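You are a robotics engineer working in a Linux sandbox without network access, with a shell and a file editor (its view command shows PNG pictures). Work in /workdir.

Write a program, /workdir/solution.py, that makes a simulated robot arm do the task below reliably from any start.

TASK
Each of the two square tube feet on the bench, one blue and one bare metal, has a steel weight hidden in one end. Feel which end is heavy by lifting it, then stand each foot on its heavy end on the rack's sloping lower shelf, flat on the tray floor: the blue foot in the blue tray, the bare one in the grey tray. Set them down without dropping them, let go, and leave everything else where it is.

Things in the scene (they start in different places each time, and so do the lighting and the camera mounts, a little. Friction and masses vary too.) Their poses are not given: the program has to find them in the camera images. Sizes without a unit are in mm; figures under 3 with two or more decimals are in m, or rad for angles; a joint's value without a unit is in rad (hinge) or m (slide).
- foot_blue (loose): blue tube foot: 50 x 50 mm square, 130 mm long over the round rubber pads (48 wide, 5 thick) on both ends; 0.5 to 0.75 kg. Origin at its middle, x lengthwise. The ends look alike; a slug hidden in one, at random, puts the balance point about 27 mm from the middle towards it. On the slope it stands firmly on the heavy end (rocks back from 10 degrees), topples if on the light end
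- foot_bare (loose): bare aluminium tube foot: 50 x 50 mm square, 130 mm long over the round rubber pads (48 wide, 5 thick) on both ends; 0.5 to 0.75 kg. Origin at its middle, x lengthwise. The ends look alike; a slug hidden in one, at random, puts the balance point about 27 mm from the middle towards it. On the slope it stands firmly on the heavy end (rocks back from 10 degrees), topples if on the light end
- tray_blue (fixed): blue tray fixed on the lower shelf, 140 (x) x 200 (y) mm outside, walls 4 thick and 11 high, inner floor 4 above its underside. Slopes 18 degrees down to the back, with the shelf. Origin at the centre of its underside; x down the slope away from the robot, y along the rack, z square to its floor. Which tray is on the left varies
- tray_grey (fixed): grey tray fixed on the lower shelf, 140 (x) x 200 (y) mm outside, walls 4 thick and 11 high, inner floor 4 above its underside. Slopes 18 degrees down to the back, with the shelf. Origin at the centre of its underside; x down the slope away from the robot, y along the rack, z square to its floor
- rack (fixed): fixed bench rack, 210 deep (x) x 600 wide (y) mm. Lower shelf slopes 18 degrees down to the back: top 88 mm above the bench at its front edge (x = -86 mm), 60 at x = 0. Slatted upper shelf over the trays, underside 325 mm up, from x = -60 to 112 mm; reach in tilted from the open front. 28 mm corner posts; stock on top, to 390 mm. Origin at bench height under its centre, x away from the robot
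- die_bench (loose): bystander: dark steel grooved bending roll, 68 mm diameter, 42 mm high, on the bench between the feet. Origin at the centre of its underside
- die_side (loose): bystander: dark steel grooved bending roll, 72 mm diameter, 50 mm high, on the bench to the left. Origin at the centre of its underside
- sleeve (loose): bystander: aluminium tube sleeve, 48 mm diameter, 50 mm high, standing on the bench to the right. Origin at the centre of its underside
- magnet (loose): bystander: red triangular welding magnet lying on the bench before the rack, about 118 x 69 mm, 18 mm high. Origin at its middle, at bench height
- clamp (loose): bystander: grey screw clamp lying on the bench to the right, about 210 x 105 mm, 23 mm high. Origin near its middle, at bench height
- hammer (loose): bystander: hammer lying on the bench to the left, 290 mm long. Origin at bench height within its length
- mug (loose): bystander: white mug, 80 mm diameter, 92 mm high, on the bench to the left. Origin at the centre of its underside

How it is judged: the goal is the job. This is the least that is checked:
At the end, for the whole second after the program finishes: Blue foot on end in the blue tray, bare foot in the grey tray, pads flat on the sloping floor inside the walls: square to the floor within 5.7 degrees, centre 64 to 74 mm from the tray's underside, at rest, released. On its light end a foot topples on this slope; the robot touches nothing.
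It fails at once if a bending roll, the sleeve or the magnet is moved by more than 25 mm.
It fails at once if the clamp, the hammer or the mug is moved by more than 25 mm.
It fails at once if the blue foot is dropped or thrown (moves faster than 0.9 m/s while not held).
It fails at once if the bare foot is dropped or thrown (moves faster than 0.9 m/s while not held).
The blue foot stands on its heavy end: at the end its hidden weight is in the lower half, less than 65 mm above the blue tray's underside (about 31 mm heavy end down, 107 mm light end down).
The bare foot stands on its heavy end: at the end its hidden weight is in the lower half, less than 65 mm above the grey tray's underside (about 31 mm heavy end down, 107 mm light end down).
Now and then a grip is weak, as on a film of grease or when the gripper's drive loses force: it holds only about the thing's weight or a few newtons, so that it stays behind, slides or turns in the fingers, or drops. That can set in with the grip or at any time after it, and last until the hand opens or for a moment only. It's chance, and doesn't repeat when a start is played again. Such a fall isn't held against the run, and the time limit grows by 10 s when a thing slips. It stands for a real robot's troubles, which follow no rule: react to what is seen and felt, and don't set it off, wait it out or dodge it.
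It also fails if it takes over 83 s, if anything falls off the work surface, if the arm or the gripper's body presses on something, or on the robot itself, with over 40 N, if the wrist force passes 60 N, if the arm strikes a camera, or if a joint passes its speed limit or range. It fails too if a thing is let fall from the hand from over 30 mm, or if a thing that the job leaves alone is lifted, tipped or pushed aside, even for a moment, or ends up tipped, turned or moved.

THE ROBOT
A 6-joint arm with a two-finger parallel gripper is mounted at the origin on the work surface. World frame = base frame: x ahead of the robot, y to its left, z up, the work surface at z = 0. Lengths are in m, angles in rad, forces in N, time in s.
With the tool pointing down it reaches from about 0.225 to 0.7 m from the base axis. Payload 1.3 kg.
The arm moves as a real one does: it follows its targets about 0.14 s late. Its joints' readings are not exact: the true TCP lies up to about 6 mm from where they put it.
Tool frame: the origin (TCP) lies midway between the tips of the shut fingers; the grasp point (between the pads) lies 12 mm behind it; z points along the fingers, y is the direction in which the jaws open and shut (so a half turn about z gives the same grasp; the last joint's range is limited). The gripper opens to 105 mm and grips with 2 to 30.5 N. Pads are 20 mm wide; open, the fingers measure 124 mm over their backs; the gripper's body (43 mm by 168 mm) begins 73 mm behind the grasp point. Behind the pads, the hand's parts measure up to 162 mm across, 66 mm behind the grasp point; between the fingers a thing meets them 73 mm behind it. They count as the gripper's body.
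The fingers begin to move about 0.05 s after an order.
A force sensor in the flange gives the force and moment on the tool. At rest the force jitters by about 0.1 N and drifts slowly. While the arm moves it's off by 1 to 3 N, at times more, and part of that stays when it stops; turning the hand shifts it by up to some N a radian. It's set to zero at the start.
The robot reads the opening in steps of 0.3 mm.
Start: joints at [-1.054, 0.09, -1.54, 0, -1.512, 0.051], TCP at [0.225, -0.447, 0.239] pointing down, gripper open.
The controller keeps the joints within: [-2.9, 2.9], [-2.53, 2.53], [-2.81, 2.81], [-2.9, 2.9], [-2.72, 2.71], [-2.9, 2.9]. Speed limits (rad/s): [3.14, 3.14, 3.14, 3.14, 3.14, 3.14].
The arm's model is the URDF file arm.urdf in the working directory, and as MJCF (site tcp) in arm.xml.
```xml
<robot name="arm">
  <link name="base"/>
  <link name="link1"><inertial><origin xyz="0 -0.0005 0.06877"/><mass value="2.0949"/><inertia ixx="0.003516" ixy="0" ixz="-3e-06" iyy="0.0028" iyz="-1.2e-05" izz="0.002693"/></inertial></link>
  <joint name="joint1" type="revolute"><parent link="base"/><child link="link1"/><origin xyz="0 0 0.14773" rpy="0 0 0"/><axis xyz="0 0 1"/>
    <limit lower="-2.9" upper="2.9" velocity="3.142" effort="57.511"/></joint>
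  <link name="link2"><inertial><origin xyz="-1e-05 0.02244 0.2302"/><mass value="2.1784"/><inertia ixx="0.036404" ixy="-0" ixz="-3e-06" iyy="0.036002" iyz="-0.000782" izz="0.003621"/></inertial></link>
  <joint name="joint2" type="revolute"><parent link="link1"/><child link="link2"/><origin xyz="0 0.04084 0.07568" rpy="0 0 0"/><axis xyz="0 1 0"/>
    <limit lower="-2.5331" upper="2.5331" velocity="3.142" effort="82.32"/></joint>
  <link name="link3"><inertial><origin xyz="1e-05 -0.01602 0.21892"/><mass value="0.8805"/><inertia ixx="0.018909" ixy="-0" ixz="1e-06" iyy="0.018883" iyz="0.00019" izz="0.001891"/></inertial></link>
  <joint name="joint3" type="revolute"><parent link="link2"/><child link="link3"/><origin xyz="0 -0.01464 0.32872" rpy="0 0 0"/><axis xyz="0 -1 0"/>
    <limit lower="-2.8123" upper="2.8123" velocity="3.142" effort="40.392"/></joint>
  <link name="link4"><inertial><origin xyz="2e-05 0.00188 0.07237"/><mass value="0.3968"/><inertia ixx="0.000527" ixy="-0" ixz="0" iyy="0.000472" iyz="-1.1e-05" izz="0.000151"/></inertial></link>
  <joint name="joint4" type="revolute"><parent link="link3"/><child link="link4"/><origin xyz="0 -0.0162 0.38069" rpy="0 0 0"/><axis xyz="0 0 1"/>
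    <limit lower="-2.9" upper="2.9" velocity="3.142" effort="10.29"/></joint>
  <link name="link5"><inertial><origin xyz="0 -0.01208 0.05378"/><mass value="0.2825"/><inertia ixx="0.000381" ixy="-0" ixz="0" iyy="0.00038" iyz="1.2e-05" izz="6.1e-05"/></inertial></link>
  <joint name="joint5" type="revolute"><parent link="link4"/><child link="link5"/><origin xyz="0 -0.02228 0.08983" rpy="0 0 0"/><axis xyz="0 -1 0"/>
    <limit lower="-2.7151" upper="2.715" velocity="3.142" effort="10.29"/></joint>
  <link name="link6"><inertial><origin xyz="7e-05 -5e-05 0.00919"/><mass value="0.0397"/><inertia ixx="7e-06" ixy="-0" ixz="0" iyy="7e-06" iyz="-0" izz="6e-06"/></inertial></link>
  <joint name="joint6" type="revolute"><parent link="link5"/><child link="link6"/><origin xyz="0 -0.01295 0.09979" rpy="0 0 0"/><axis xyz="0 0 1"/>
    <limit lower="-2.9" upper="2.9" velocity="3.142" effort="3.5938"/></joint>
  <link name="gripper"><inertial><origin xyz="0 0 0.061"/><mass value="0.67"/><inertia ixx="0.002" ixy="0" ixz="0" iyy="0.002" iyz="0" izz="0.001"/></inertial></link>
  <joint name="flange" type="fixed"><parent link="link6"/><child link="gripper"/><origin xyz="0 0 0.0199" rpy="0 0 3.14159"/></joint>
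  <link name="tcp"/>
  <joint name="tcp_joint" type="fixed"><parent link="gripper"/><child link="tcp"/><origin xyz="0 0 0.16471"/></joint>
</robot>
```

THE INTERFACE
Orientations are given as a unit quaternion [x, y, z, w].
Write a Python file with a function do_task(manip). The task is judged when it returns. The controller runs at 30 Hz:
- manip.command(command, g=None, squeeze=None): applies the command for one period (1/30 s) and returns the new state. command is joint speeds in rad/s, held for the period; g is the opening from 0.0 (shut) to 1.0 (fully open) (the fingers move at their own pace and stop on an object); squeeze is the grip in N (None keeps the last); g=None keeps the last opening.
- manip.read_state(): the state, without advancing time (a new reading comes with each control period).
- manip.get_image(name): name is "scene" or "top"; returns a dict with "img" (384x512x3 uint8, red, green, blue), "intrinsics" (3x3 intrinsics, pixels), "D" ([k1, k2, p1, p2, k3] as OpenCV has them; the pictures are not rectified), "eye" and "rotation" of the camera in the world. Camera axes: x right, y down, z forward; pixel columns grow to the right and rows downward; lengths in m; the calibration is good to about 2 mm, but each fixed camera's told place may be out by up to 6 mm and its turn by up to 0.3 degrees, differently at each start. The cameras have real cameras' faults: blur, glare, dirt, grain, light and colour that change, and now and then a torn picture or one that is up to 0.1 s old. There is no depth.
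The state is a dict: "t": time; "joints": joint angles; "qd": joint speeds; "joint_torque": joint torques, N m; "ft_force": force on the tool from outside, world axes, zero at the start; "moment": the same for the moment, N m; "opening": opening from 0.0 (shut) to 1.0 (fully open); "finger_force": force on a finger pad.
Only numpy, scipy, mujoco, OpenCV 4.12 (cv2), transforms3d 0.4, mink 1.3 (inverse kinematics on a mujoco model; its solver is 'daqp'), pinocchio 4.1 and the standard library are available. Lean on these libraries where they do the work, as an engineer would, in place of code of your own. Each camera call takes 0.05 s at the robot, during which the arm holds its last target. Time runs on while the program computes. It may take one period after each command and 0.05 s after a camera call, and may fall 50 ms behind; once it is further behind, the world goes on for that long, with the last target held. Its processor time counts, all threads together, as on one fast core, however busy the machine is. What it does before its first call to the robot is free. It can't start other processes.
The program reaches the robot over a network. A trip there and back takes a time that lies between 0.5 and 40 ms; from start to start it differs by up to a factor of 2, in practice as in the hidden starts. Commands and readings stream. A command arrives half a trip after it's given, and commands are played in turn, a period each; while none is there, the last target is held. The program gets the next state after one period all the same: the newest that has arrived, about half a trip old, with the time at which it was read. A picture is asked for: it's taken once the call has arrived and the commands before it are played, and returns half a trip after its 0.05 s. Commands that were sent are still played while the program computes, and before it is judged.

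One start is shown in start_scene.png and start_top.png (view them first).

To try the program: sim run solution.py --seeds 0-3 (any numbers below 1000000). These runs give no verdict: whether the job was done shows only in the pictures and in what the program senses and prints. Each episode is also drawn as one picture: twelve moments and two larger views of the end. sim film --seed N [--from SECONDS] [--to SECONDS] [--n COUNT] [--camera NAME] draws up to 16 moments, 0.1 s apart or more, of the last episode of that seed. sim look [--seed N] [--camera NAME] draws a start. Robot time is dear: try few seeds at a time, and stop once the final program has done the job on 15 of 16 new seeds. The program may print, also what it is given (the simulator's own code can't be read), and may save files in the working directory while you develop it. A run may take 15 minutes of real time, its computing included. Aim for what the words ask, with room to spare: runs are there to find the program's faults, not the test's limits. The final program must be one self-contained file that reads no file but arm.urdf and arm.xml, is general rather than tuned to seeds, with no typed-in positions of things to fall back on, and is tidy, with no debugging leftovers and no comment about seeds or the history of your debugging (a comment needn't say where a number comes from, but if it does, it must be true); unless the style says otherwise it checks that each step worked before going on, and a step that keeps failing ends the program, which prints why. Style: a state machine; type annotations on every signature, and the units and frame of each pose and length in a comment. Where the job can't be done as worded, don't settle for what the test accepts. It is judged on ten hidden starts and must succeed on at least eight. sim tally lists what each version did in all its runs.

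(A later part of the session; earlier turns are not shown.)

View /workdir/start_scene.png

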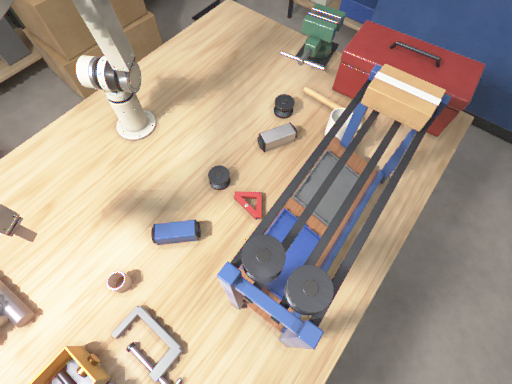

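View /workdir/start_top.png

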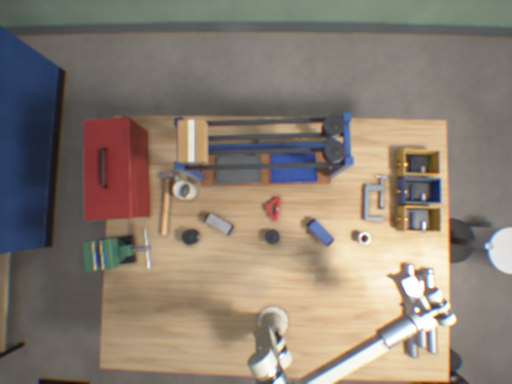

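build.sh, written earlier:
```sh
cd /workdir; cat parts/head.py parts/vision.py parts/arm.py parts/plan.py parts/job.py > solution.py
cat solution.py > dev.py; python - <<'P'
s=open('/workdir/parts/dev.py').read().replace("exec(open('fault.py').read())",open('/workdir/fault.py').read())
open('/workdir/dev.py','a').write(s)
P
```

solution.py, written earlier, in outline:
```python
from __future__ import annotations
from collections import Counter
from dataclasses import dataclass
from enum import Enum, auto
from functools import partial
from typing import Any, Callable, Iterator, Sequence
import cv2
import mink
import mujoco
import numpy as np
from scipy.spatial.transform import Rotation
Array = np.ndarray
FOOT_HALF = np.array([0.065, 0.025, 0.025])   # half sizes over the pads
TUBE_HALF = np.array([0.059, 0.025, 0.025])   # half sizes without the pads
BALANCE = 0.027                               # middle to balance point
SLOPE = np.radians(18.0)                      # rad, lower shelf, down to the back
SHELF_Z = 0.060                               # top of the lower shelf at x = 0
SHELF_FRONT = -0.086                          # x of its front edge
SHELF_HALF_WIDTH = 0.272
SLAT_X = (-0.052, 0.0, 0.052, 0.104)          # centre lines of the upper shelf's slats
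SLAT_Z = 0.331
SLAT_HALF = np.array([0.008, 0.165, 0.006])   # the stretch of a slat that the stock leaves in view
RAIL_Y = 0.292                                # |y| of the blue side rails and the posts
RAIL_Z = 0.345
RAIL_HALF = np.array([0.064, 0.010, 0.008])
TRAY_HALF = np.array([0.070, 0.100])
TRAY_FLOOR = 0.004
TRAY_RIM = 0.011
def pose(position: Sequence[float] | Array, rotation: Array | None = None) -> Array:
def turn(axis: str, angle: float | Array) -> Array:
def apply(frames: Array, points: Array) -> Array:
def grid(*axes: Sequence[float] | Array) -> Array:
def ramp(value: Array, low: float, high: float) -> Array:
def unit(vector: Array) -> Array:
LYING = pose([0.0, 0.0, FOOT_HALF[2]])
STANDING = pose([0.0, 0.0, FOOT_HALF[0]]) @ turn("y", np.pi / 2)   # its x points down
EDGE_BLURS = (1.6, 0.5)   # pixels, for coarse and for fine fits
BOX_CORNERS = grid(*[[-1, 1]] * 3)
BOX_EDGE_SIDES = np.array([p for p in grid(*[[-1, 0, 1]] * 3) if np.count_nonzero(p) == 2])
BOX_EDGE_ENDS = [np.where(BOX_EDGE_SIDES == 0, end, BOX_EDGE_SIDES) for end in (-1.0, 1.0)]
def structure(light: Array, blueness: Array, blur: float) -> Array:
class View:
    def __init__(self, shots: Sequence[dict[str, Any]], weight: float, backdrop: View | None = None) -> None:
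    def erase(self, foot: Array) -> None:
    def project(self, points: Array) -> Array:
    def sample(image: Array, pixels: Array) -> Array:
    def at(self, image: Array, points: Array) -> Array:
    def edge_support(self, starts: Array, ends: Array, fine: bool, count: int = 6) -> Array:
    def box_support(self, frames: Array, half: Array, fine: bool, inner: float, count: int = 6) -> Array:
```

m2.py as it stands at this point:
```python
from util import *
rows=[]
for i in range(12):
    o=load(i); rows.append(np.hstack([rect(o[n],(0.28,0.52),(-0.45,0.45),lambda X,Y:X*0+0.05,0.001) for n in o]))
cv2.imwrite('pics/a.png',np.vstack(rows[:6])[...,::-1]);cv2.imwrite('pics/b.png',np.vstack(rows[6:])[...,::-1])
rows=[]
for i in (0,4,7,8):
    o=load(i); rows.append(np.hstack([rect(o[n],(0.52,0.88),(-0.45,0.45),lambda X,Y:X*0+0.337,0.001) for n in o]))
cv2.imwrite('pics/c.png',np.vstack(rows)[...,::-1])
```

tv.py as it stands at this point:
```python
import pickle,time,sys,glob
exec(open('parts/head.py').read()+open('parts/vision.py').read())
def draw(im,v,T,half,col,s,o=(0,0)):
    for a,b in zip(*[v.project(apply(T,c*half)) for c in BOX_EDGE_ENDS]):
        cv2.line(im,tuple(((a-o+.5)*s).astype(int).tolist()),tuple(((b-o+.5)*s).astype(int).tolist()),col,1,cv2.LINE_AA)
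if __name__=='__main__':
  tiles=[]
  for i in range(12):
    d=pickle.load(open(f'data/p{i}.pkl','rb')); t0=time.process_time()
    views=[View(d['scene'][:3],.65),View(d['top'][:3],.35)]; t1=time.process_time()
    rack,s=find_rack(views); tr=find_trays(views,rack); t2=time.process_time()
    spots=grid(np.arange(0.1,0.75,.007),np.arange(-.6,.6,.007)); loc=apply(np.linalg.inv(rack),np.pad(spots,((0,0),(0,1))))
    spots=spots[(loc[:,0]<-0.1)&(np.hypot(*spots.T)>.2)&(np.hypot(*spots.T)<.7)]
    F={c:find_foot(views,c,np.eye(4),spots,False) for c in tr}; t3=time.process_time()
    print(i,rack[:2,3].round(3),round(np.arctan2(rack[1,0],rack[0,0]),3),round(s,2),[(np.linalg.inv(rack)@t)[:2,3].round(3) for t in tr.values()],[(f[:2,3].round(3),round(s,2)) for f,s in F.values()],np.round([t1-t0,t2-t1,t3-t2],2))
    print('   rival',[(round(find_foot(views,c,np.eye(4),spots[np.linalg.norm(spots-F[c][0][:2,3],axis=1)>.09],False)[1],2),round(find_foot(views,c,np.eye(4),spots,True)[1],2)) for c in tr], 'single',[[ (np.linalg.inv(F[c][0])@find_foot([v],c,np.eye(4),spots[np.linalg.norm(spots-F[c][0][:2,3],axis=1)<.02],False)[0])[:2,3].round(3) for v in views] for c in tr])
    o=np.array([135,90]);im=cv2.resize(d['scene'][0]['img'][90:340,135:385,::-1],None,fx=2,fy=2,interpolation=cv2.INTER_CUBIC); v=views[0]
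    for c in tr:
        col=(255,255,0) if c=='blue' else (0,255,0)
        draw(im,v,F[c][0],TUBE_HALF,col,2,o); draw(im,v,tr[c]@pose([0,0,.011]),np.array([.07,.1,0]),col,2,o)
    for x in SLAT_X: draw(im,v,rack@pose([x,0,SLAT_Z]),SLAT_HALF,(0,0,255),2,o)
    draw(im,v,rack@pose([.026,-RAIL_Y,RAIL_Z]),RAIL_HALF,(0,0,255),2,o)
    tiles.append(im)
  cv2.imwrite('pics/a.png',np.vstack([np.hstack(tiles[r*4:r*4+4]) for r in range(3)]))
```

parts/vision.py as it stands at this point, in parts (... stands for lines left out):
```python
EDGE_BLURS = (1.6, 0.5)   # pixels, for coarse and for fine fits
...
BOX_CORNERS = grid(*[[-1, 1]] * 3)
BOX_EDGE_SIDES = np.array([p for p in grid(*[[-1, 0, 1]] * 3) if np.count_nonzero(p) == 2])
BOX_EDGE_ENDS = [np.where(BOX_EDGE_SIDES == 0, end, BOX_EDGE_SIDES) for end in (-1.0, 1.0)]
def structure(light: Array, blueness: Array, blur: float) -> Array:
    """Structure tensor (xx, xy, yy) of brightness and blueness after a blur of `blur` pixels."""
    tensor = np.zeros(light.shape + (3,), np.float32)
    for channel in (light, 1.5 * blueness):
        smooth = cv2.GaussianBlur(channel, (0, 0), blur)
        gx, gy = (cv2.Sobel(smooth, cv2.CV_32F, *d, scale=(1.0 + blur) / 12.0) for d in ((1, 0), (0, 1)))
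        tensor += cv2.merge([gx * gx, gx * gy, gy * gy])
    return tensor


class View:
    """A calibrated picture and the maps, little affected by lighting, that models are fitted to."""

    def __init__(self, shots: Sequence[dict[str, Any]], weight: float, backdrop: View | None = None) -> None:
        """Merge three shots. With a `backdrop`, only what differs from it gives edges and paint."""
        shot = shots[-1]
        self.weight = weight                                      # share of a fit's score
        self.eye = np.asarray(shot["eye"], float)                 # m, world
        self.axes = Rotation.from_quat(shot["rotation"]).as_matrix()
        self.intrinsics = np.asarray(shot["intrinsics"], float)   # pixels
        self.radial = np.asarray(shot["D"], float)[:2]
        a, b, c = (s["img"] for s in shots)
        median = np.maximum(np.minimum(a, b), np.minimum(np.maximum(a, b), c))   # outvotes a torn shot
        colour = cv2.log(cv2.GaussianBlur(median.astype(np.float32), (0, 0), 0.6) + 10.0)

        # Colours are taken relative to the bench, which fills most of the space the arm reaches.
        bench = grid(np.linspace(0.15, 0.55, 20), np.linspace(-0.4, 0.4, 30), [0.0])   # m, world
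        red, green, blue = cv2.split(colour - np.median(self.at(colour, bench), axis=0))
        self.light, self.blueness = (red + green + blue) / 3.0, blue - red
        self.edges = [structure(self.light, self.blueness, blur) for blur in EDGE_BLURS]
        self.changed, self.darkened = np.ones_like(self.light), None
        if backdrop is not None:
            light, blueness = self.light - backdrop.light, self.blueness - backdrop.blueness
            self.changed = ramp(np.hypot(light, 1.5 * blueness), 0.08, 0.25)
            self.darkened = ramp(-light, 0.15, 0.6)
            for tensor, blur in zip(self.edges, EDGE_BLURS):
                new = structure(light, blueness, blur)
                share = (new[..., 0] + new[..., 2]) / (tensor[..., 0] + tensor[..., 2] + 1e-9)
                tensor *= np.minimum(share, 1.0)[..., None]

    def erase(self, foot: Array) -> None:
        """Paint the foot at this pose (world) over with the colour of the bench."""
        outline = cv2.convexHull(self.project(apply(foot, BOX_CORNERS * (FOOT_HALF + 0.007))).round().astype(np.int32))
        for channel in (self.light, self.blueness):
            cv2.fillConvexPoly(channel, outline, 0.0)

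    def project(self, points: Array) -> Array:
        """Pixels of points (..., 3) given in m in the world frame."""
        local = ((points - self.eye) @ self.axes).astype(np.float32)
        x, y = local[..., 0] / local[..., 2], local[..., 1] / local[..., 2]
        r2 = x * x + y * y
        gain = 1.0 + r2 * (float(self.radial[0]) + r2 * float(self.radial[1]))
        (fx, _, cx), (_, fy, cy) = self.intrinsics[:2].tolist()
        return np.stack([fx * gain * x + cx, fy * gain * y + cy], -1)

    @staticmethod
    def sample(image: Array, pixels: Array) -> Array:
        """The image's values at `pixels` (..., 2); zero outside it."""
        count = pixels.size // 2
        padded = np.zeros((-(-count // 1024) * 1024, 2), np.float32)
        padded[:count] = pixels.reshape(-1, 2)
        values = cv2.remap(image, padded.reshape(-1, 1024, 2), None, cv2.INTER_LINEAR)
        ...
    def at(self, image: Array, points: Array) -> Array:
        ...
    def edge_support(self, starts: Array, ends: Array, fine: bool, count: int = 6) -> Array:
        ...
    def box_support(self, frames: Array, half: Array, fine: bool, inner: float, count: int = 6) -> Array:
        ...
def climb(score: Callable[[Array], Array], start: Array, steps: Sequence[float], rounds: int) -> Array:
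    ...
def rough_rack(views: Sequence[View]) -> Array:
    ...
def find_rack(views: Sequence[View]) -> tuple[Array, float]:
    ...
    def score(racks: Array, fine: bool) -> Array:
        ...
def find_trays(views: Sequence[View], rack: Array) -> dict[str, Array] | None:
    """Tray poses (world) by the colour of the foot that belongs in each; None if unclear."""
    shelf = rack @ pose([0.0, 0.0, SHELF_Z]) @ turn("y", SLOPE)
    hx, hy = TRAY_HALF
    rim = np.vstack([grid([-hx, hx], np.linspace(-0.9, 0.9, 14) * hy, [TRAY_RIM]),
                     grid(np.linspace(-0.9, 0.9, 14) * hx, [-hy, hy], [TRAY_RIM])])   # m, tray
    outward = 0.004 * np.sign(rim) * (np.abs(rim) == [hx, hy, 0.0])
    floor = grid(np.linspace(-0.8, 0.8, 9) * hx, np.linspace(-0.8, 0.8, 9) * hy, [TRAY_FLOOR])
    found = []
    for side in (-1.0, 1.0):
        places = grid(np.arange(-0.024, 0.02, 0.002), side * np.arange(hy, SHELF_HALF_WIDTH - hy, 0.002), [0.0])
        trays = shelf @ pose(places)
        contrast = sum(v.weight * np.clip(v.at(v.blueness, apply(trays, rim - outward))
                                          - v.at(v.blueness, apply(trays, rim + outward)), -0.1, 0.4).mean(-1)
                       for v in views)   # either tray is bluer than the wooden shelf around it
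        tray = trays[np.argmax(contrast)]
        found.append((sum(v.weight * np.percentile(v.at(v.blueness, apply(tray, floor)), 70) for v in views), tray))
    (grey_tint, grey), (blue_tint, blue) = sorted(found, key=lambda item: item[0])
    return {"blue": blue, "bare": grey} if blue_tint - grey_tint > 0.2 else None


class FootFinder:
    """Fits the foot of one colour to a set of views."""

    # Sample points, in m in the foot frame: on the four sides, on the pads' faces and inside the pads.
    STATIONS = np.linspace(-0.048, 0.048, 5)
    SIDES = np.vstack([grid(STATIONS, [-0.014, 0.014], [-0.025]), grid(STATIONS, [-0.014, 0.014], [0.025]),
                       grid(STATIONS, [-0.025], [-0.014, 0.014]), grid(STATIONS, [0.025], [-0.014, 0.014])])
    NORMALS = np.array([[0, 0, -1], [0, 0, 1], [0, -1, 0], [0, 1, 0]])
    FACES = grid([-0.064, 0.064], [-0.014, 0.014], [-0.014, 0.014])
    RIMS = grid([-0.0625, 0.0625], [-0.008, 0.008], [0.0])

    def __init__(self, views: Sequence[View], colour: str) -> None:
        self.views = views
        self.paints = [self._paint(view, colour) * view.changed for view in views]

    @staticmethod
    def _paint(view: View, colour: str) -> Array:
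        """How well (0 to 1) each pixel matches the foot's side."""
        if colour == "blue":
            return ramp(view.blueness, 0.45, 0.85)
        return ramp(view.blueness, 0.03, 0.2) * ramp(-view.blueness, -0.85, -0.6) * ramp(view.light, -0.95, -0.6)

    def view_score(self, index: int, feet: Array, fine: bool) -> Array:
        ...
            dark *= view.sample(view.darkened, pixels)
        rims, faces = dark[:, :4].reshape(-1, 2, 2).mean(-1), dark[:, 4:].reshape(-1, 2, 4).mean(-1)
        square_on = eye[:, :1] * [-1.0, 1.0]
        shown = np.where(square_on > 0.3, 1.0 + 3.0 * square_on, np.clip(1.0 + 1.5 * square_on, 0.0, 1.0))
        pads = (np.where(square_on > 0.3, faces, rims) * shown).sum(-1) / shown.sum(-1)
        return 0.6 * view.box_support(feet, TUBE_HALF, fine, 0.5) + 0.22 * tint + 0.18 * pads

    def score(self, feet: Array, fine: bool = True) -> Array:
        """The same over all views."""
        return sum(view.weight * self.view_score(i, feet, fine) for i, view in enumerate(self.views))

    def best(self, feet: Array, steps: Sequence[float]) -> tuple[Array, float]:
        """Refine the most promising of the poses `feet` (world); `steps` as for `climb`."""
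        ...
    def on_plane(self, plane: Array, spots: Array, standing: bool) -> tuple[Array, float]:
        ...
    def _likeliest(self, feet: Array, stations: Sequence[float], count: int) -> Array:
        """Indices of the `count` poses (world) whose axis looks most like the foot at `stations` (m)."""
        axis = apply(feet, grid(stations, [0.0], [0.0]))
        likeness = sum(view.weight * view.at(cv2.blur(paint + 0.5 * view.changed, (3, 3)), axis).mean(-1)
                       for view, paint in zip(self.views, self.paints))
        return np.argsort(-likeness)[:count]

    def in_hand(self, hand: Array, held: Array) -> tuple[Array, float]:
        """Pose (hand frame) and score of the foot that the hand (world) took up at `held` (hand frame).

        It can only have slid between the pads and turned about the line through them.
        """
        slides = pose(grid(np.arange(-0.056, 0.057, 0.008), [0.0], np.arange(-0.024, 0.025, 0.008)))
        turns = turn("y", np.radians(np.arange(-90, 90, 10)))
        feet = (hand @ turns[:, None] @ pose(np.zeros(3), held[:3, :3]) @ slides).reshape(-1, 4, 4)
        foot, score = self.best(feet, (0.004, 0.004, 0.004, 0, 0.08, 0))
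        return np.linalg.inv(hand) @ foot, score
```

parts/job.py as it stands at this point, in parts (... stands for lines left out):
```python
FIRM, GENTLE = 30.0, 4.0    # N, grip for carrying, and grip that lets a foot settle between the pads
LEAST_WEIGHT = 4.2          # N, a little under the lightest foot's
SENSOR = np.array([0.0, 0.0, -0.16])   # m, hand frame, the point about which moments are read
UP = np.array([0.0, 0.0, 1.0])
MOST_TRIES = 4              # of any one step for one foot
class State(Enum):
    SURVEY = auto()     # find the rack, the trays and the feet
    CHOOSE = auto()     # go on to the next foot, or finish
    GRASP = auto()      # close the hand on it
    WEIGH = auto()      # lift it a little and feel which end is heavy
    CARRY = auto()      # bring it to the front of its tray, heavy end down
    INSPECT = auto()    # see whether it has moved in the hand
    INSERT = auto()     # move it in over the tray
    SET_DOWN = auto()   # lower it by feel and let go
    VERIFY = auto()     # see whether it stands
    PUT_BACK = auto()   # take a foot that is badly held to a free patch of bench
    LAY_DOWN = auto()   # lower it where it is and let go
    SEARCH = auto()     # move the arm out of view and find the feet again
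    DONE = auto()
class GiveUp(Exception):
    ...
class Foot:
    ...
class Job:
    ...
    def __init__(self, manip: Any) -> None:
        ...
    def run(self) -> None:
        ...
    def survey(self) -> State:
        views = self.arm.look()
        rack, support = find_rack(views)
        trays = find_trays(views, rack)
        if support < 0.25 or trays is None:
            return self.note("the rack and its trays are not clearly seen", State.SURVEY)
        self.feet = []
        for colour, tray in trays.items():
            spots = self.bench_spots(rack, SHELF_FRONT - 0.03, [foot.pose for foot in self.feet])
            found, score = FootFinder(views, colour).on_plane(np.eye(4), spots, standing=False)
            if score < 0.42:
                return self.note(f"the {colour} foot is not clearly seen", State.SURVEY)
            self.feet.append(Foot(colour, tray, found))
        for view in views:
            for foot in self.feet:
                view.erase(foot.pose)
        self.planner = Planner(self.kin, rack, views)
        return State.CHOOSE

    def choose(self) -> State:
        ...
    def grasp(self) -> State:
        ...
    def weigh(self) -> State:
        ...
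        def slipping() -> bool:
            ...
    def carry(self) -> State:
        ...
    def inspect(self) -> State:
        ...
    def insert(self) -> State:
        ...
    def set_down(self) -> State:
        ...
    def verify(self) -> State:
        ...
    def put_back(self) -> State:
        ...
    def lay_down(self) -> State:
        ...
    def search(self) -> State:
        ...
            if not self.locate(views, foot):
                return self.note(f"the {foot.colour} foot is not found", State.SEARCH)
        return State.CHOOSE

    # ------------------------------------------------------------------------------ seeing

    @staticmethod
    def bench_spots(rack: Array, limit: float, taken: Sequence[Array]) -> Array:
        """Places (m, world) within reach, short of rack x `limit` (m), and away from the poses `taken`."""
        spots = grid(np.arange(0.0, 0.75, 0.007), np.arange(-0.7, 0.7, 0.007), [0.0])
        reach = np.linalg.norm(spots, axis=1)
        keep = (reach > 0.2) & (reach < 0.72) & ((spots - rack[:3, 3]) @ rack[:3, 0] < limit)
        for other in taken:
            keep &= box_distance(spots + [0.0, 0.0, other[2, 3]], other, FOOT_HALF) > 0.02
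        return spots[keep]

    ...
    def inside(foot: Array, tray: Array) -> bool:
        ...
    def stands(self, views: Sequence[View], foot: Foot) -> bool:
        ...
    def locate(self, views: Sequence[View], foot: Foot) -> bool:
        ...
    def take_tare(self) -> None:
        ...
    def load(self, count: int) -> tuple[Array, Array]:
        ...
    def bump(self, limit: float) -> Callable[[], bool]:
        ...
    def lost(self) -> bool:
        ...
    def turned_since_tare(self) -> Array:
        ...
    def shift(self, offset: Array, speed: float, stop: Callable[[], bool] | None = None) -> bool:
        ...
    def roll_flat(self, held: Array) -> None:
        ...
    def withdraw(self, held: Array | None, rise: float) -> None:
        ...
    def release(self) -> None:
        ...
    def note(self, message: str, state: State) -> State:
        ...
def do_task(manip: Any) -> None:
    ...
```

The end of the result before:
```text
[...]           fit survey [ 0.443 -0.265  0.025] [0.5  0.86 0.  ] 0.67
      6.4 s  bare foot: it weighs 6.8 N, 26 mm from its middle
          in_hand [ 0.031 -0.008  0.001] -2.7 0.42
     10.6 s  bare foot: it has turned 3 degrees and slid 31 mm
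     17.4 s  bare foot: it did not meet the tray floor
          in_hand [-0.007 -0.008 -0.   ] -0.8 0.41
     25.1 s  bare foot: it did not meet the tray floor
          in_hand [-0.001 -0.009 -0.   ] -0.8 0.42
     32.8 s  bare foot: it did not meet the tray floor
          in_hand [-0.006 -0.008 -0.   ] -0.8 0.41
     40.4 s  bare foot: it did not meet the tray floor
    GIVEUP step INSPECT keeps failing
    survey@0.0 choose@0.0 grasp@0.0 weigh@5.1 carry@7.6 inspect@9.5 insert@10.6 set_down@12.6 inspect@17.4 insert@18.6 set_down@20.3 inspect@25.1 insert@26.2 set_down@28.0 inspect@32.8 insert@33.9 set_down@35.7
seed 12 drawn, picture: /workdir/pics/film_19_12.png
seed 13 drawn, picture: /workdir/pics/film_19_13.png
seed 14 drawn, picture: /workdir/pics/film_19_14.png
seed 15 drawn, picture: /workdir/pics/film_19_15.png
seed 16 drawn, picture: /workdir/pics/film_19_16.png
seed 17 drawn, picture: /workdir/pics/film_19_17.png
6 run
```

```bash
cd /workdir; cat > dv.py <<'E'
import pickle,glob,sys,os,importlib
import solution as S
from solution import *
np.set_printoptions(precision=3,suppress=True,linewidth=170)
def draw(im,v,T,half,col,s,o=(0,0)):
    for a,b in zip(*[v.project(apply(T,c*half)) for c in BOX_EDGE_ENDS]):
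        cv2.line(im,tuple(((a-o+.5)*s).astype(int).tolist()),tuple(((b-o+.5)*s).astype(int).tolist()),col,1,cv2.LINE_AA)
def looks(f):
    d=pickle.load(open(f,'rb')); I=d['imgs']; out=[]
    for k in range(0,len(I)-5,6):
        g=I[k:k+6]; out.append(dict(state=g[0][0],t=g[0][1],hand=g[0][4],held=g[0][5],colour=g[0][6],shots=[[x[3] for x in g if x[2]==n] for n in CAMERAS]))
    return d,out
class Fake:
    def __init__(s,d,l): s.d=d; s.l=l; s.i=0
    def read_state(s): return s.d['r'][0]
    def get_image(s,n): s.i+=1; return s.l['shots'][n=='top'][(s.i-1)//2%3]
def job(f):
    d,L=looks(f); j=Job(Fake(d,L[0])); j.survey(); return j,d,L
def views(j,l): return [View(s,w,b) for s,w,b in zip(l['shots'],CAMERAS.values(),j.planner.backdrops)]
def crop(l,V,P,boxes,r=(50,34),s=(3,4.42),maps=None):
    t=[]
    for k,v in enumerate(V):
        o=(v.project(P[None])[0]-r[k]).astype(int).clip(0); src=l['shots'][k][0]['img'][...,::-1] if maps is None else cv2.cvtColor((maps[k].clip(0,1)*255).astype(np.uint8),cv2.COLOR_GRAY2BGR)
        im=cv2.resize(src[o[1]:o[1]+2*r[k],o[0]:o[0]+2*r[k]],(300,300),interpolation=cv2.INTER_CUBIC)
        for T,c in boxes: draw(im,v,T,TUBE_HALF,c,150/r[k],o)
        t.append(im)
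    return np.hstack(t)
def sheet(T,name,n=3):
    while len(T)%n: T.append(T[0]*0)
    cv2.imwrite(name,np.vstack([np.hstack(T[i:i+n]) for i in range(0,len(T),n)]))
def files(): return sorted(glob.glob('data/r*.pkl'),key=lambda f:int(f.split('_')[1][:-4]))
def label(im,s): cv2.putText(im,s,(3,14),0,.5,(0,255,255),1); return im
E
cat > d1.py <<'E'
from dv import *
A=[];B=[]
for f in files():
    j,d,L=job(f); seen=set()
    for l in L:
        if (l['state'],l['colour']) in seen: continue
        seen.add((l['state'],l['colour']))
        V=views(j,l)
        if l['state']=='inspect':
            h,s=FootFinder(V,l['colour']).in_hand(l['hand'],l['held']); F=l['hand']@l['held']
            A.append(label(crop(l,V,F[:3,3],[(F,(0,255,0)),(l['hand']@h,(0,0,255))]),f[6:14]))
        if l['state']=='verify':
            tray=[x.tray for x in j.feet if x.colour==l['colour']][0]
            B.append(label(crop(l,V,tray[:3,3]+[.03,0,.06],[]),f[6:14]))
sheet(A,'pics/a.png');sheet(B,'pics/b.png')
E
python d1.py
```

View /workdir/pics/a.png

View /workdir/pics/b.png

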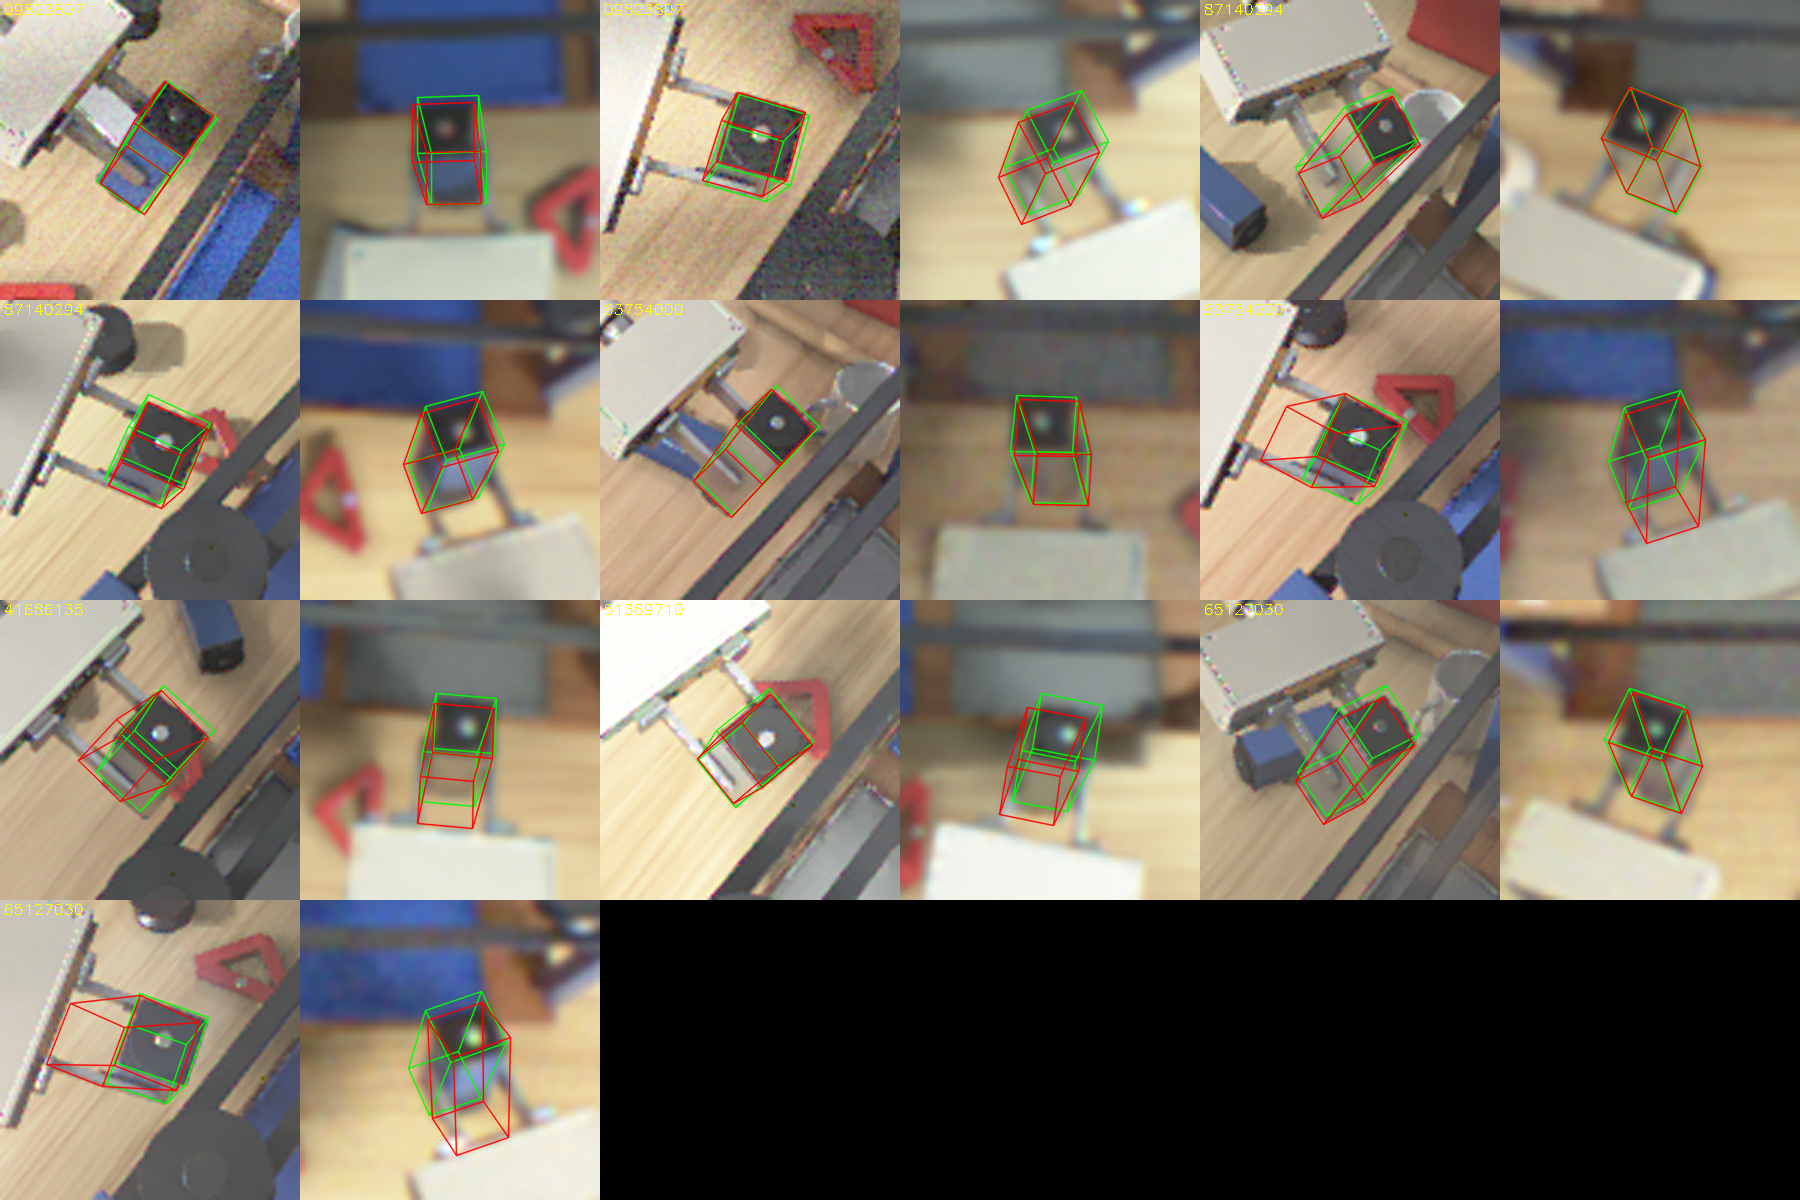

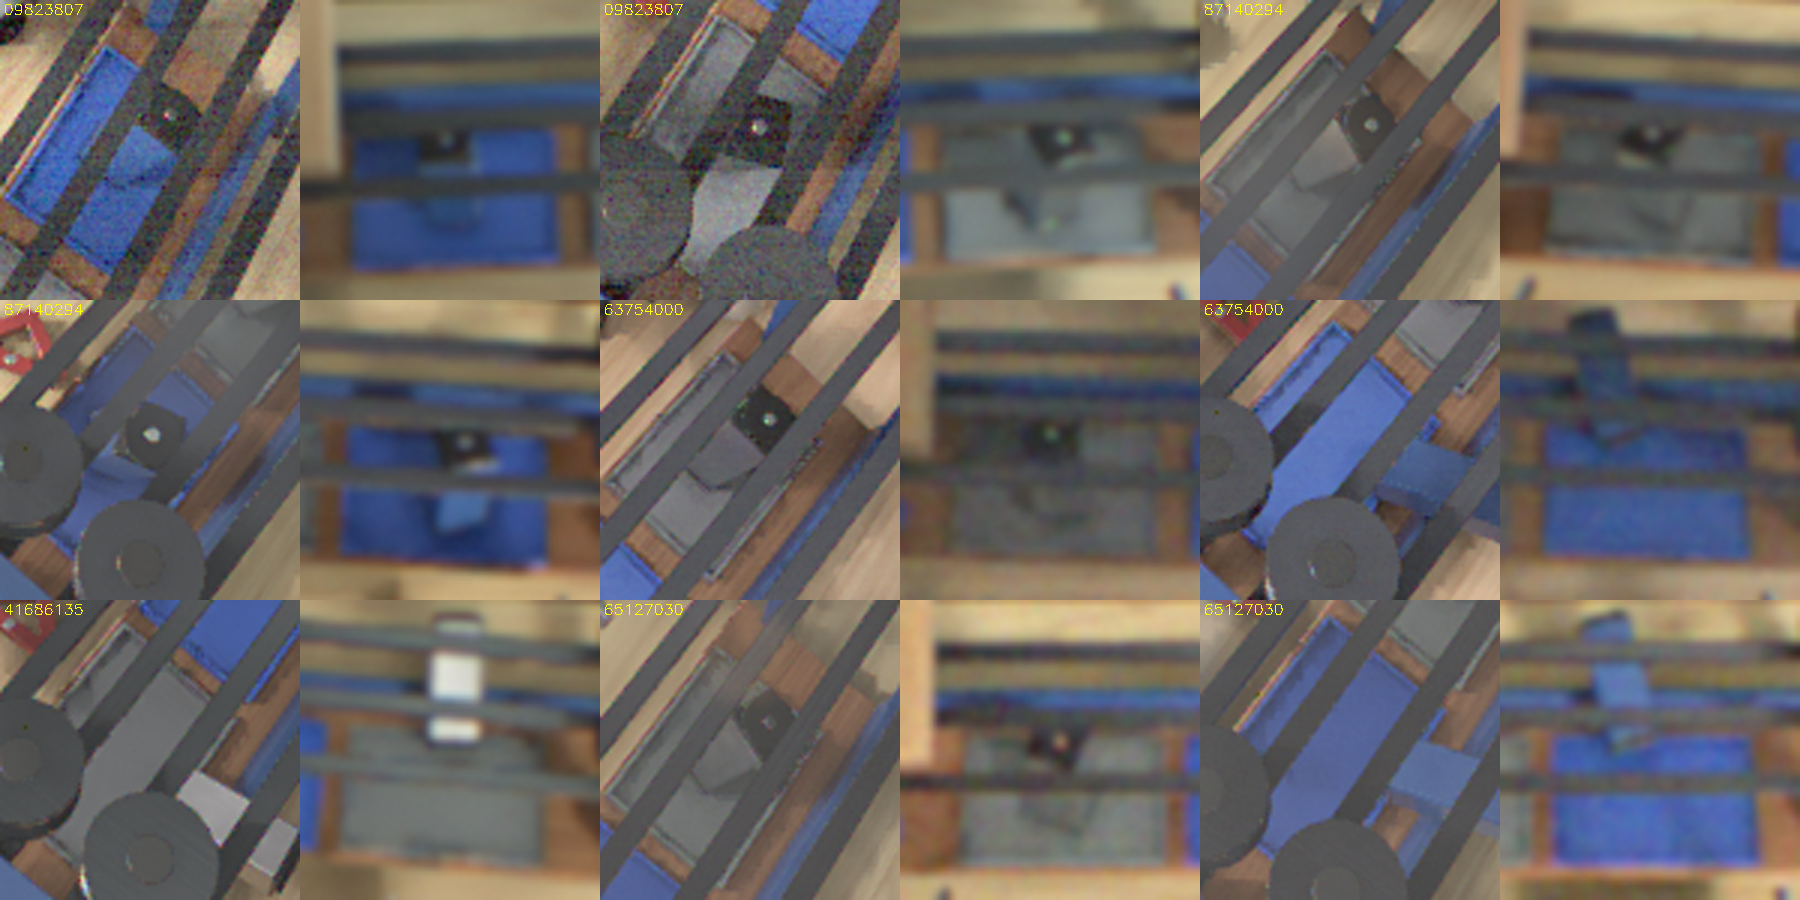

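```bash
cd /workdir; python - <<'E'
s=open('parts/vision.py').read()
s=s.replace('''        self.changed, self.darkened = np.ones_like(self.light), None
        if backdrop is not None:
            light, blueness = self.light - backdrop.light, self.blueness - backdrop.blueness
            self.changed = ramp(np.hypot(light, 1.5 * blueness), 0.08, 0.25)
            self.darkened = ramp(-light, 0.15, 0.6)
''','''        self.changed, self.darkened, self.unhidden = (np.ones_like(self.light) for _ in range(3))
        if backdrop is not None:
            light, blueness = self.light - backdrop.light, self.blueness - backdrop.blueness
            self.changed = ramp(cv2.GaussianBlur(np.hypot(light, 1.5 * blueness), (0, 0), 0.7), 0.06, 0.2)
            self.darkened, self.unhidden = ramp(-light, 0.08, 0.35), backdrop.unhidden
''')
a=s.index('    def erase('); b=s.index('    def project(')
s=s[:a]+'''    def blank(self, images: Sequence[Array], box: Array, half: Array) -> None:
        """Zero the images where the box at `box` (world) with half sizes `half` (m) appears."""
        outline = cv2.convexHull(self.project(apply(box, BOX_CORNERS * half)).round().astype(np.int32))
        for image in images:
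            cv2.fillConvexPoly(image, outline, (0.0, 0.0, 0.0))

    def ignore(self, foot: Array) -> None:
        """Keep the foot at this pose (world) from being taken for the other one."""
        self.blank([self.changed, self.darkened, *self.edges], foot, FOOT_HALF + 0.003)

    def make_backdrop(self, rack: Array, feet: Sequence[Array]) -> None:
        """Paint the feet over with the bench's colour and mark what the upper shelf hides. Poses: world."""
        for foot in feet:
            self.blank([self.light, self.blueness], foot, FOOT_HALF + 0.007)
        for x in SLAT_X:
            self.blank([self.unhidden], rack @ pose([x, 0.0, SLAT_Z]), SLAT_HALF * [1.0, 0.0, 1.0] + [0.0, RAIL_Y, 0.0])

'''+s[b:]
a=s.index('    @staticmethod\n    def _paint'); b=s.index('    def score(self')
s=s[:a]+'''    @staticmethod
    def _paint(view: View, colour: str) -> Array:
        """How well each pixel matches the foot's side: 1 if it does, -1 if it has the other foot's colour."""
        blue = ramp(view.blueness, 0.45, 0.85)
        bare = ramp(view.blueness, 0.03, 0.2) * ramp(-view.blueness, -0.85, -0.6) * ramp(view.light, -0.95, -0.6)
        return blue if colour == "blue" else bare - ramp(view.blueness, 0.8, 1.0)

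    def view_score(self, index: int, feet: Array, fine: bool) -> Array:
        """How well (0 to 1) a foot at each of the poses `feet` (N, 4, 4; world) explains one view."""
        view = self.views[index]
        eye = np.einsum("nij,ni->nj", feet[:, :3, :3], view.eye - feet[:, :3, 3])
        eye /= np.linalg.norm(eye, axis=1, keepdims=True)   # direction to the camera, foot frame

        # Each face counts by how large it appears.
        sides = view.sample(self.layers[index], view.project(apply(feet, self.SIDES))).reshape(-1, 4, 10, 4).mean(2)
        side_size = np.maximum(eye @ self.NORMALS.T, 0.0) ** 2 + 1e-6
        tint, body, changed, unhidden = (np.einsum("nfc,nf->cn", sides, side_size) / side_size.sum(-1))
        end_size = np.maximum(eye[:, :1] * [-1.0, 1.0], 0.0)
        end_share = end_size.sum(-1) / (end_size.sum(-1) + 2.0 * np.sqrt(side_size).sum(-1))

        # The ends are dark. Where an end's face is turned away, the near side of its rim still shows.
        near = eye * [0.0, 1.0, 1.0]
        near *= 0.022 / (np.linalg.norm(near, axis=1, keepdims=True) + 1e-6)
        pixels = view.project(np.concatenate([apply(feet @ pose(near), self.RIMS), apply(feet, self.FACES)], axis=1))
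        dark = (ramp(np.maximum(body[:, None], -0.3) - view.sample(view.light, pixels), 0.0, 0.7)
                * view.sample(view.darkened, pixels))
        rims, faces = dark[:, :4].reshape(-1, 2, 2).mean(-1), dark[:, 4:].reshape(-1, 2, 8).mean(-1)
        shown = np.where(end_size > 0.3, 1.0 + 3.0 * end_size, np.clip(1.0 + 1.5 * eye[:, :1] * [-1, 1], 0.0, 1.0))
        ends = (np.where(end_size > 0.3, faces, rims) * shown).sum(-1) / shown.sum(-1)

        share = 0.35 + 0.65 * end_share
        colours = share * ends + (1.0 - share) * tint
        outline = view.box_support(feet, TUBE_HALF, fine, 0.5)
        solid = np.minimum(end_share * ends + (1.0 - end_share) * changed / np.maximum(unhidden, 0.6), 1.0)
        return (0.6 * outline + 0.4 * colours) * (0.4 + 0.6 * solid) / np.maximum(unhidden, 0.7)

'''+s[b:]
s=s.replace('''FACES = grid([-0.064, 0.064], [-0.014, 0.014], [-0.014, 0.014])''','''FACES = np.array([p for p in grid([-0.063, 0.063], [-0.017, 0, 0.017], [-0.017, 0, 0.017]) if p[1:].any()])''')
s=s.replace('''for view in views]

    @static''','''for view in views]
        self.layers = [cv2.merge([paint, view.light, view.changed, view.unhidden])
                       for view, paint in zip(views, self.paints)]

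    @static''')
s=s.replace('''        bare = ramp(view.blueness, 0.03''','''        bare = ramp(view.blueness, 0.03''').replace("1 if it does, -1 if it has the other foot's colour","1 if it does, down to -1 if it cannot be")
a=s.index('    def in_hand(')
s=s[:a]+'''    def near(self, foot: Array) -> float:
        """The score of a foot at about this pose (world), each camera allowed its calibration error."""
        feet = pose(grid(*[np.arange(-0.012, 0.013, 0.004)] * 2, [-0.01, 0.0])) @ foot
        total = 0.0
        for i, view in enumerate(self.views):
            score = partial(self.view_score, i, fine=True)
            best = climb(score, feet[np.argmax(score(feet))], (0.002, 0.002, 0.002, 0, 0, 0), 1)
            total += view.weight * float(score(best[None])[0])
        return total

    def in_hand(self, hand: Array, held: Array) -> tuple[Array, float]:
        """Pose (hand frame) and score of the foot that the hand (world) took up at `held` (hand frame).

        It can only have slid between the pads and turned about the line through them.
        """
        slides = pose(grid(np.arange(-0.056, 0.057, 0.008), [0.0], np.arange(-0.024, 0.025, 0.008)))
        turns = turn("y", np.radians(np.arange(-90, 90, 10)))
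        feet = (hand @ turns[:, None] @ pose(np.zeros(3), held[:3, :3]) @ slides).reshape(-1, 4, 4)
        foot, score = self.best(feet, (0.004, 0.004, 0.004, 0, 0.08, 0))
        return np.linalg.inv(hand) @ foot, score
'''
open('parts/vision.py','w').write(s)

s=open('parts/job.py').read()
s=s.replace('''            spots = self.bench_spots(rack, SHELF_FRONT - 0.03, [foot.pose for foot in self.feet])
''','''            spots = self.bench_spots(rack, SHELF_FRONT - 0.03)
''').replace('''            self.feet.append(Foot(colour, tray, found))
        for view in views:
            for foot in self.feet:
                view.erase(foot.pose)
''','''            self.feet.append(Foot(colour, tray, found))
            for view in views:
                view.ignore(found)
        for view in views:
            view.make_backdrop(rack, [foot.pose for foot in self.feet])
''')
a=s.index('    def bench_spots'); b=s.index('    @staticmethod\n    def inside')
s=s[:a]+'''    def bench_spots(rack: Array, limit: float) -> Array:
        """Places (m, world) on the bench, within reach and short of rack x `limit` (m)."""
        spots = grid(np.arange(0.0, 0.75, 0.007), np.arange(-0.7, 0.7, 0.007), [0.0])
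        reach = np.linalg.norm(spots, axis=1)
        return spots[(reach > 0.2) & (reach < 0.72) & ((spots - rack[:3, 3]) @ rack[:3, 0] < limit)]

'''+s[b:]
open('parts/job.py','w').write(s)
E
sh build.sh
cat > d2.py <<'E'
from dv import *
A=[];B=[]
for f in files()[int(sys.argv[1]):]:
    j,d,L=job(f); seen=set(); print(f)
    for l in L:
        if l['state']=='inspect' and (l['state'],l['colour']) in seen: continue
        seen.add((l['state'],l['colour']))
        if l['state'] not in('inspect','verify'): continue
        V=views(j,l); ff=FootFinder(V,l['colour'])
        if l['state']=='inspect':
            h,s=ff.in_hand(l['hand'],l['held']); F=l['hand']@l['held']; D=np.linalg.inv(l['held'])@h
            print('  inspect',l['colour'],'nominal %.2f free %.2f'%(ff.near(F),s),D[:3,3],round(np.degrees(np.arctan2(-D[2,0],D[0,0]))),'wrong nominal',[round(ff.near(l['hand']@turn('y',a)@l['held']),2) for a in (-1.2,-.6,-.3,.3,.6,1.2)])
            A.append(label(crop(l,V,F[:3,3],[(F,(0,255,0)),(l['hand']@h,(0,0,255))]),f[6:14]))
        else:
            tray=[x.tray for x in j.feet if x.colour==l['colour']][0]; fl=tray@pose([0,0,.004])
            sp=grid(np.arange(-.05,.05,.006),np.arange(-.07,.07,.006),[0.])
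            a,s=ff.on_plane(fl,sp,True); sp=grid(np.arange(-.05,.12,.007),np.arange(-.1,.1,.007),[0.]); b,s2=ff.on_plane(fl,sp,False)
            c=climb(ff.score,b,(.004,.004,.006,.1,.1,.1),4)
            print('  verify',l['colour'],'stand %.2f lie %.2f free %.2f'%(s,s2,ff.score(c[None])[0]),(np.linalg.inv(tray)@a)[:3,3],(np.linalg.inv(j.planner.rack)@c)[:3,[3,0]].T.ravel())
            B.append(label(crop(l,V,tray[:3,3]+[.05,0,.06],[(a,(0,255,0))] if s>s2 else [(c,(0,0,255))],maps=[v.changed*(.5+.5*v.darkened) for v in V]),f[6:14]))
sheet(A,'pics/a.png');sheet(B,'pics/b.png')
E
python d2.py 0
```

View /workdir/pics/b.png

```text
data/r09823807_13.pkl
  inspect blue nominal 0.67 free 0.69 [ 0.004  0.003 -0.   ] -2 wrong nominal [0.25, 0.37, 0.48, 0.46, 0.27, 0.28]
  verify blue stand 0.72 lie 0.52 free 0.61 [-0.015 -0.     0.069] [ 0.019  0.079  0.095 -0.01   0.842  0.539]
  inspect bare nominal 0.50 free 0.53 [ 0.01   0.004 -0.01 ] 8 wrong nominal [0.26, 0.25, 0.43, 0.49, 0.28, 0.28]
  verify bare stand 0.64 lie 0.47 free 0.49 [-0.015  0.002  0.069] [ 0.041 -0.047  0.069  0.512  0.811 -0.284]
data/r87140294_14.pkl
  inspect bare nominal 0.52 free 0.53 [0.012 0.006 0.002] 1 wrong nominal [0.23, 0.21, 0.42, 0.46, 0.31, 0.22]
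  verify bare stand 0.29 lie 0.17 free 0.18 [-0.009 -0.004  0.069] [ 0.022  0.153  0.087  0.97   0.145 -0.194]
  inspect blue nominal 0.52 free 0.54 [ 0.017 -0.001  0.004] -2 wrong nominal [0.18, 0.22, 0.47, 0.44, 0.28, 0.21]
  verify blue stand 0.46 lie 0.43 free 0.42 [-0.016 -0.003  0.069] [-0.025 -0.103  0.094  0.889  0.334 -0.313]
data/r63754000_15.pkl
  inspect bare nominal 0.51 free 0.53 [ 0.006 -0.002  0.001] -1 wrong nominal [0.26, 0.28, 0.46, 0.44, 0.33, 0.27]
  verify bare stand 0.69 lie 0.33 free 0.33 [-0.014 -0.005  0.069] [-0.019  0.151  0.095 -0.158  0.973  0.169]
  inspect blue nominal 0.50 free 0.51 [ 0.02   0.003 -0.   ] 0 wrong nominal [0.18, 0.24, 0.47, 0.45, 0.25, 0.22]
  verify blue stand 0.24 lie 0.49 free 0.59 [0.066 0.034 0.069] [ 0.093 -0.069  0.073  0.934  0.303  0.189]
data/r41686135_16.pkl
  inspect bare nominal 0.44 free 0.49 [ 0.007  0.001 -0.023] 23 wrong nominal [0.29, 0.26, 0.4, 0.45, 0.3, 0.24]
  verify bare stand 0.25 lie 0.51 free 0.52 [0.06  0.011 0.069] [ 0.099 -0.107  0.068  0.995  0.021 -0.101]
  verify bare stand 0.65 lie 0.57 free 0.57 [-0.015 -0.002  0.069] [ 0.096 -0.109  0.076  0.961  0.052 -0.273]
data/r51389710_17.pkl
  inspect bare nominal 0.38 free 0.40 [ 0.022 -0.005  0.001] -3 wrong nominal [0.22, 0.19, 0.3, 0.24, 0.2, 0.22]
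data/r65127030_18.pkl
  inspect bare nominal 0.51 free 0.52 [0.018 0.002 0.004] 0 wrong nominal [0.27, 0.24, 0.42, 0.42, 0.32, 0.24]
  verify bare stand 0.31 lie 0.26 free 0.26 [-0.014 -0.005  0.069] [ 0.042  0.155  0.076  0.94   0.122 -0.318]
  inspect blue nominal 0.37 free 0.38 [ 0.014 -0.004 -0.012] 13 wrong nominal [0.16, 0.17, 0.32, 0.37, 0.32, 0.18]
  verify blue stand 0.18 lie 0.43 free 0.49 [0.075 0.038 0.069] [ 0.098 -0.084  0.09   0.951  0.219  0.218]
```

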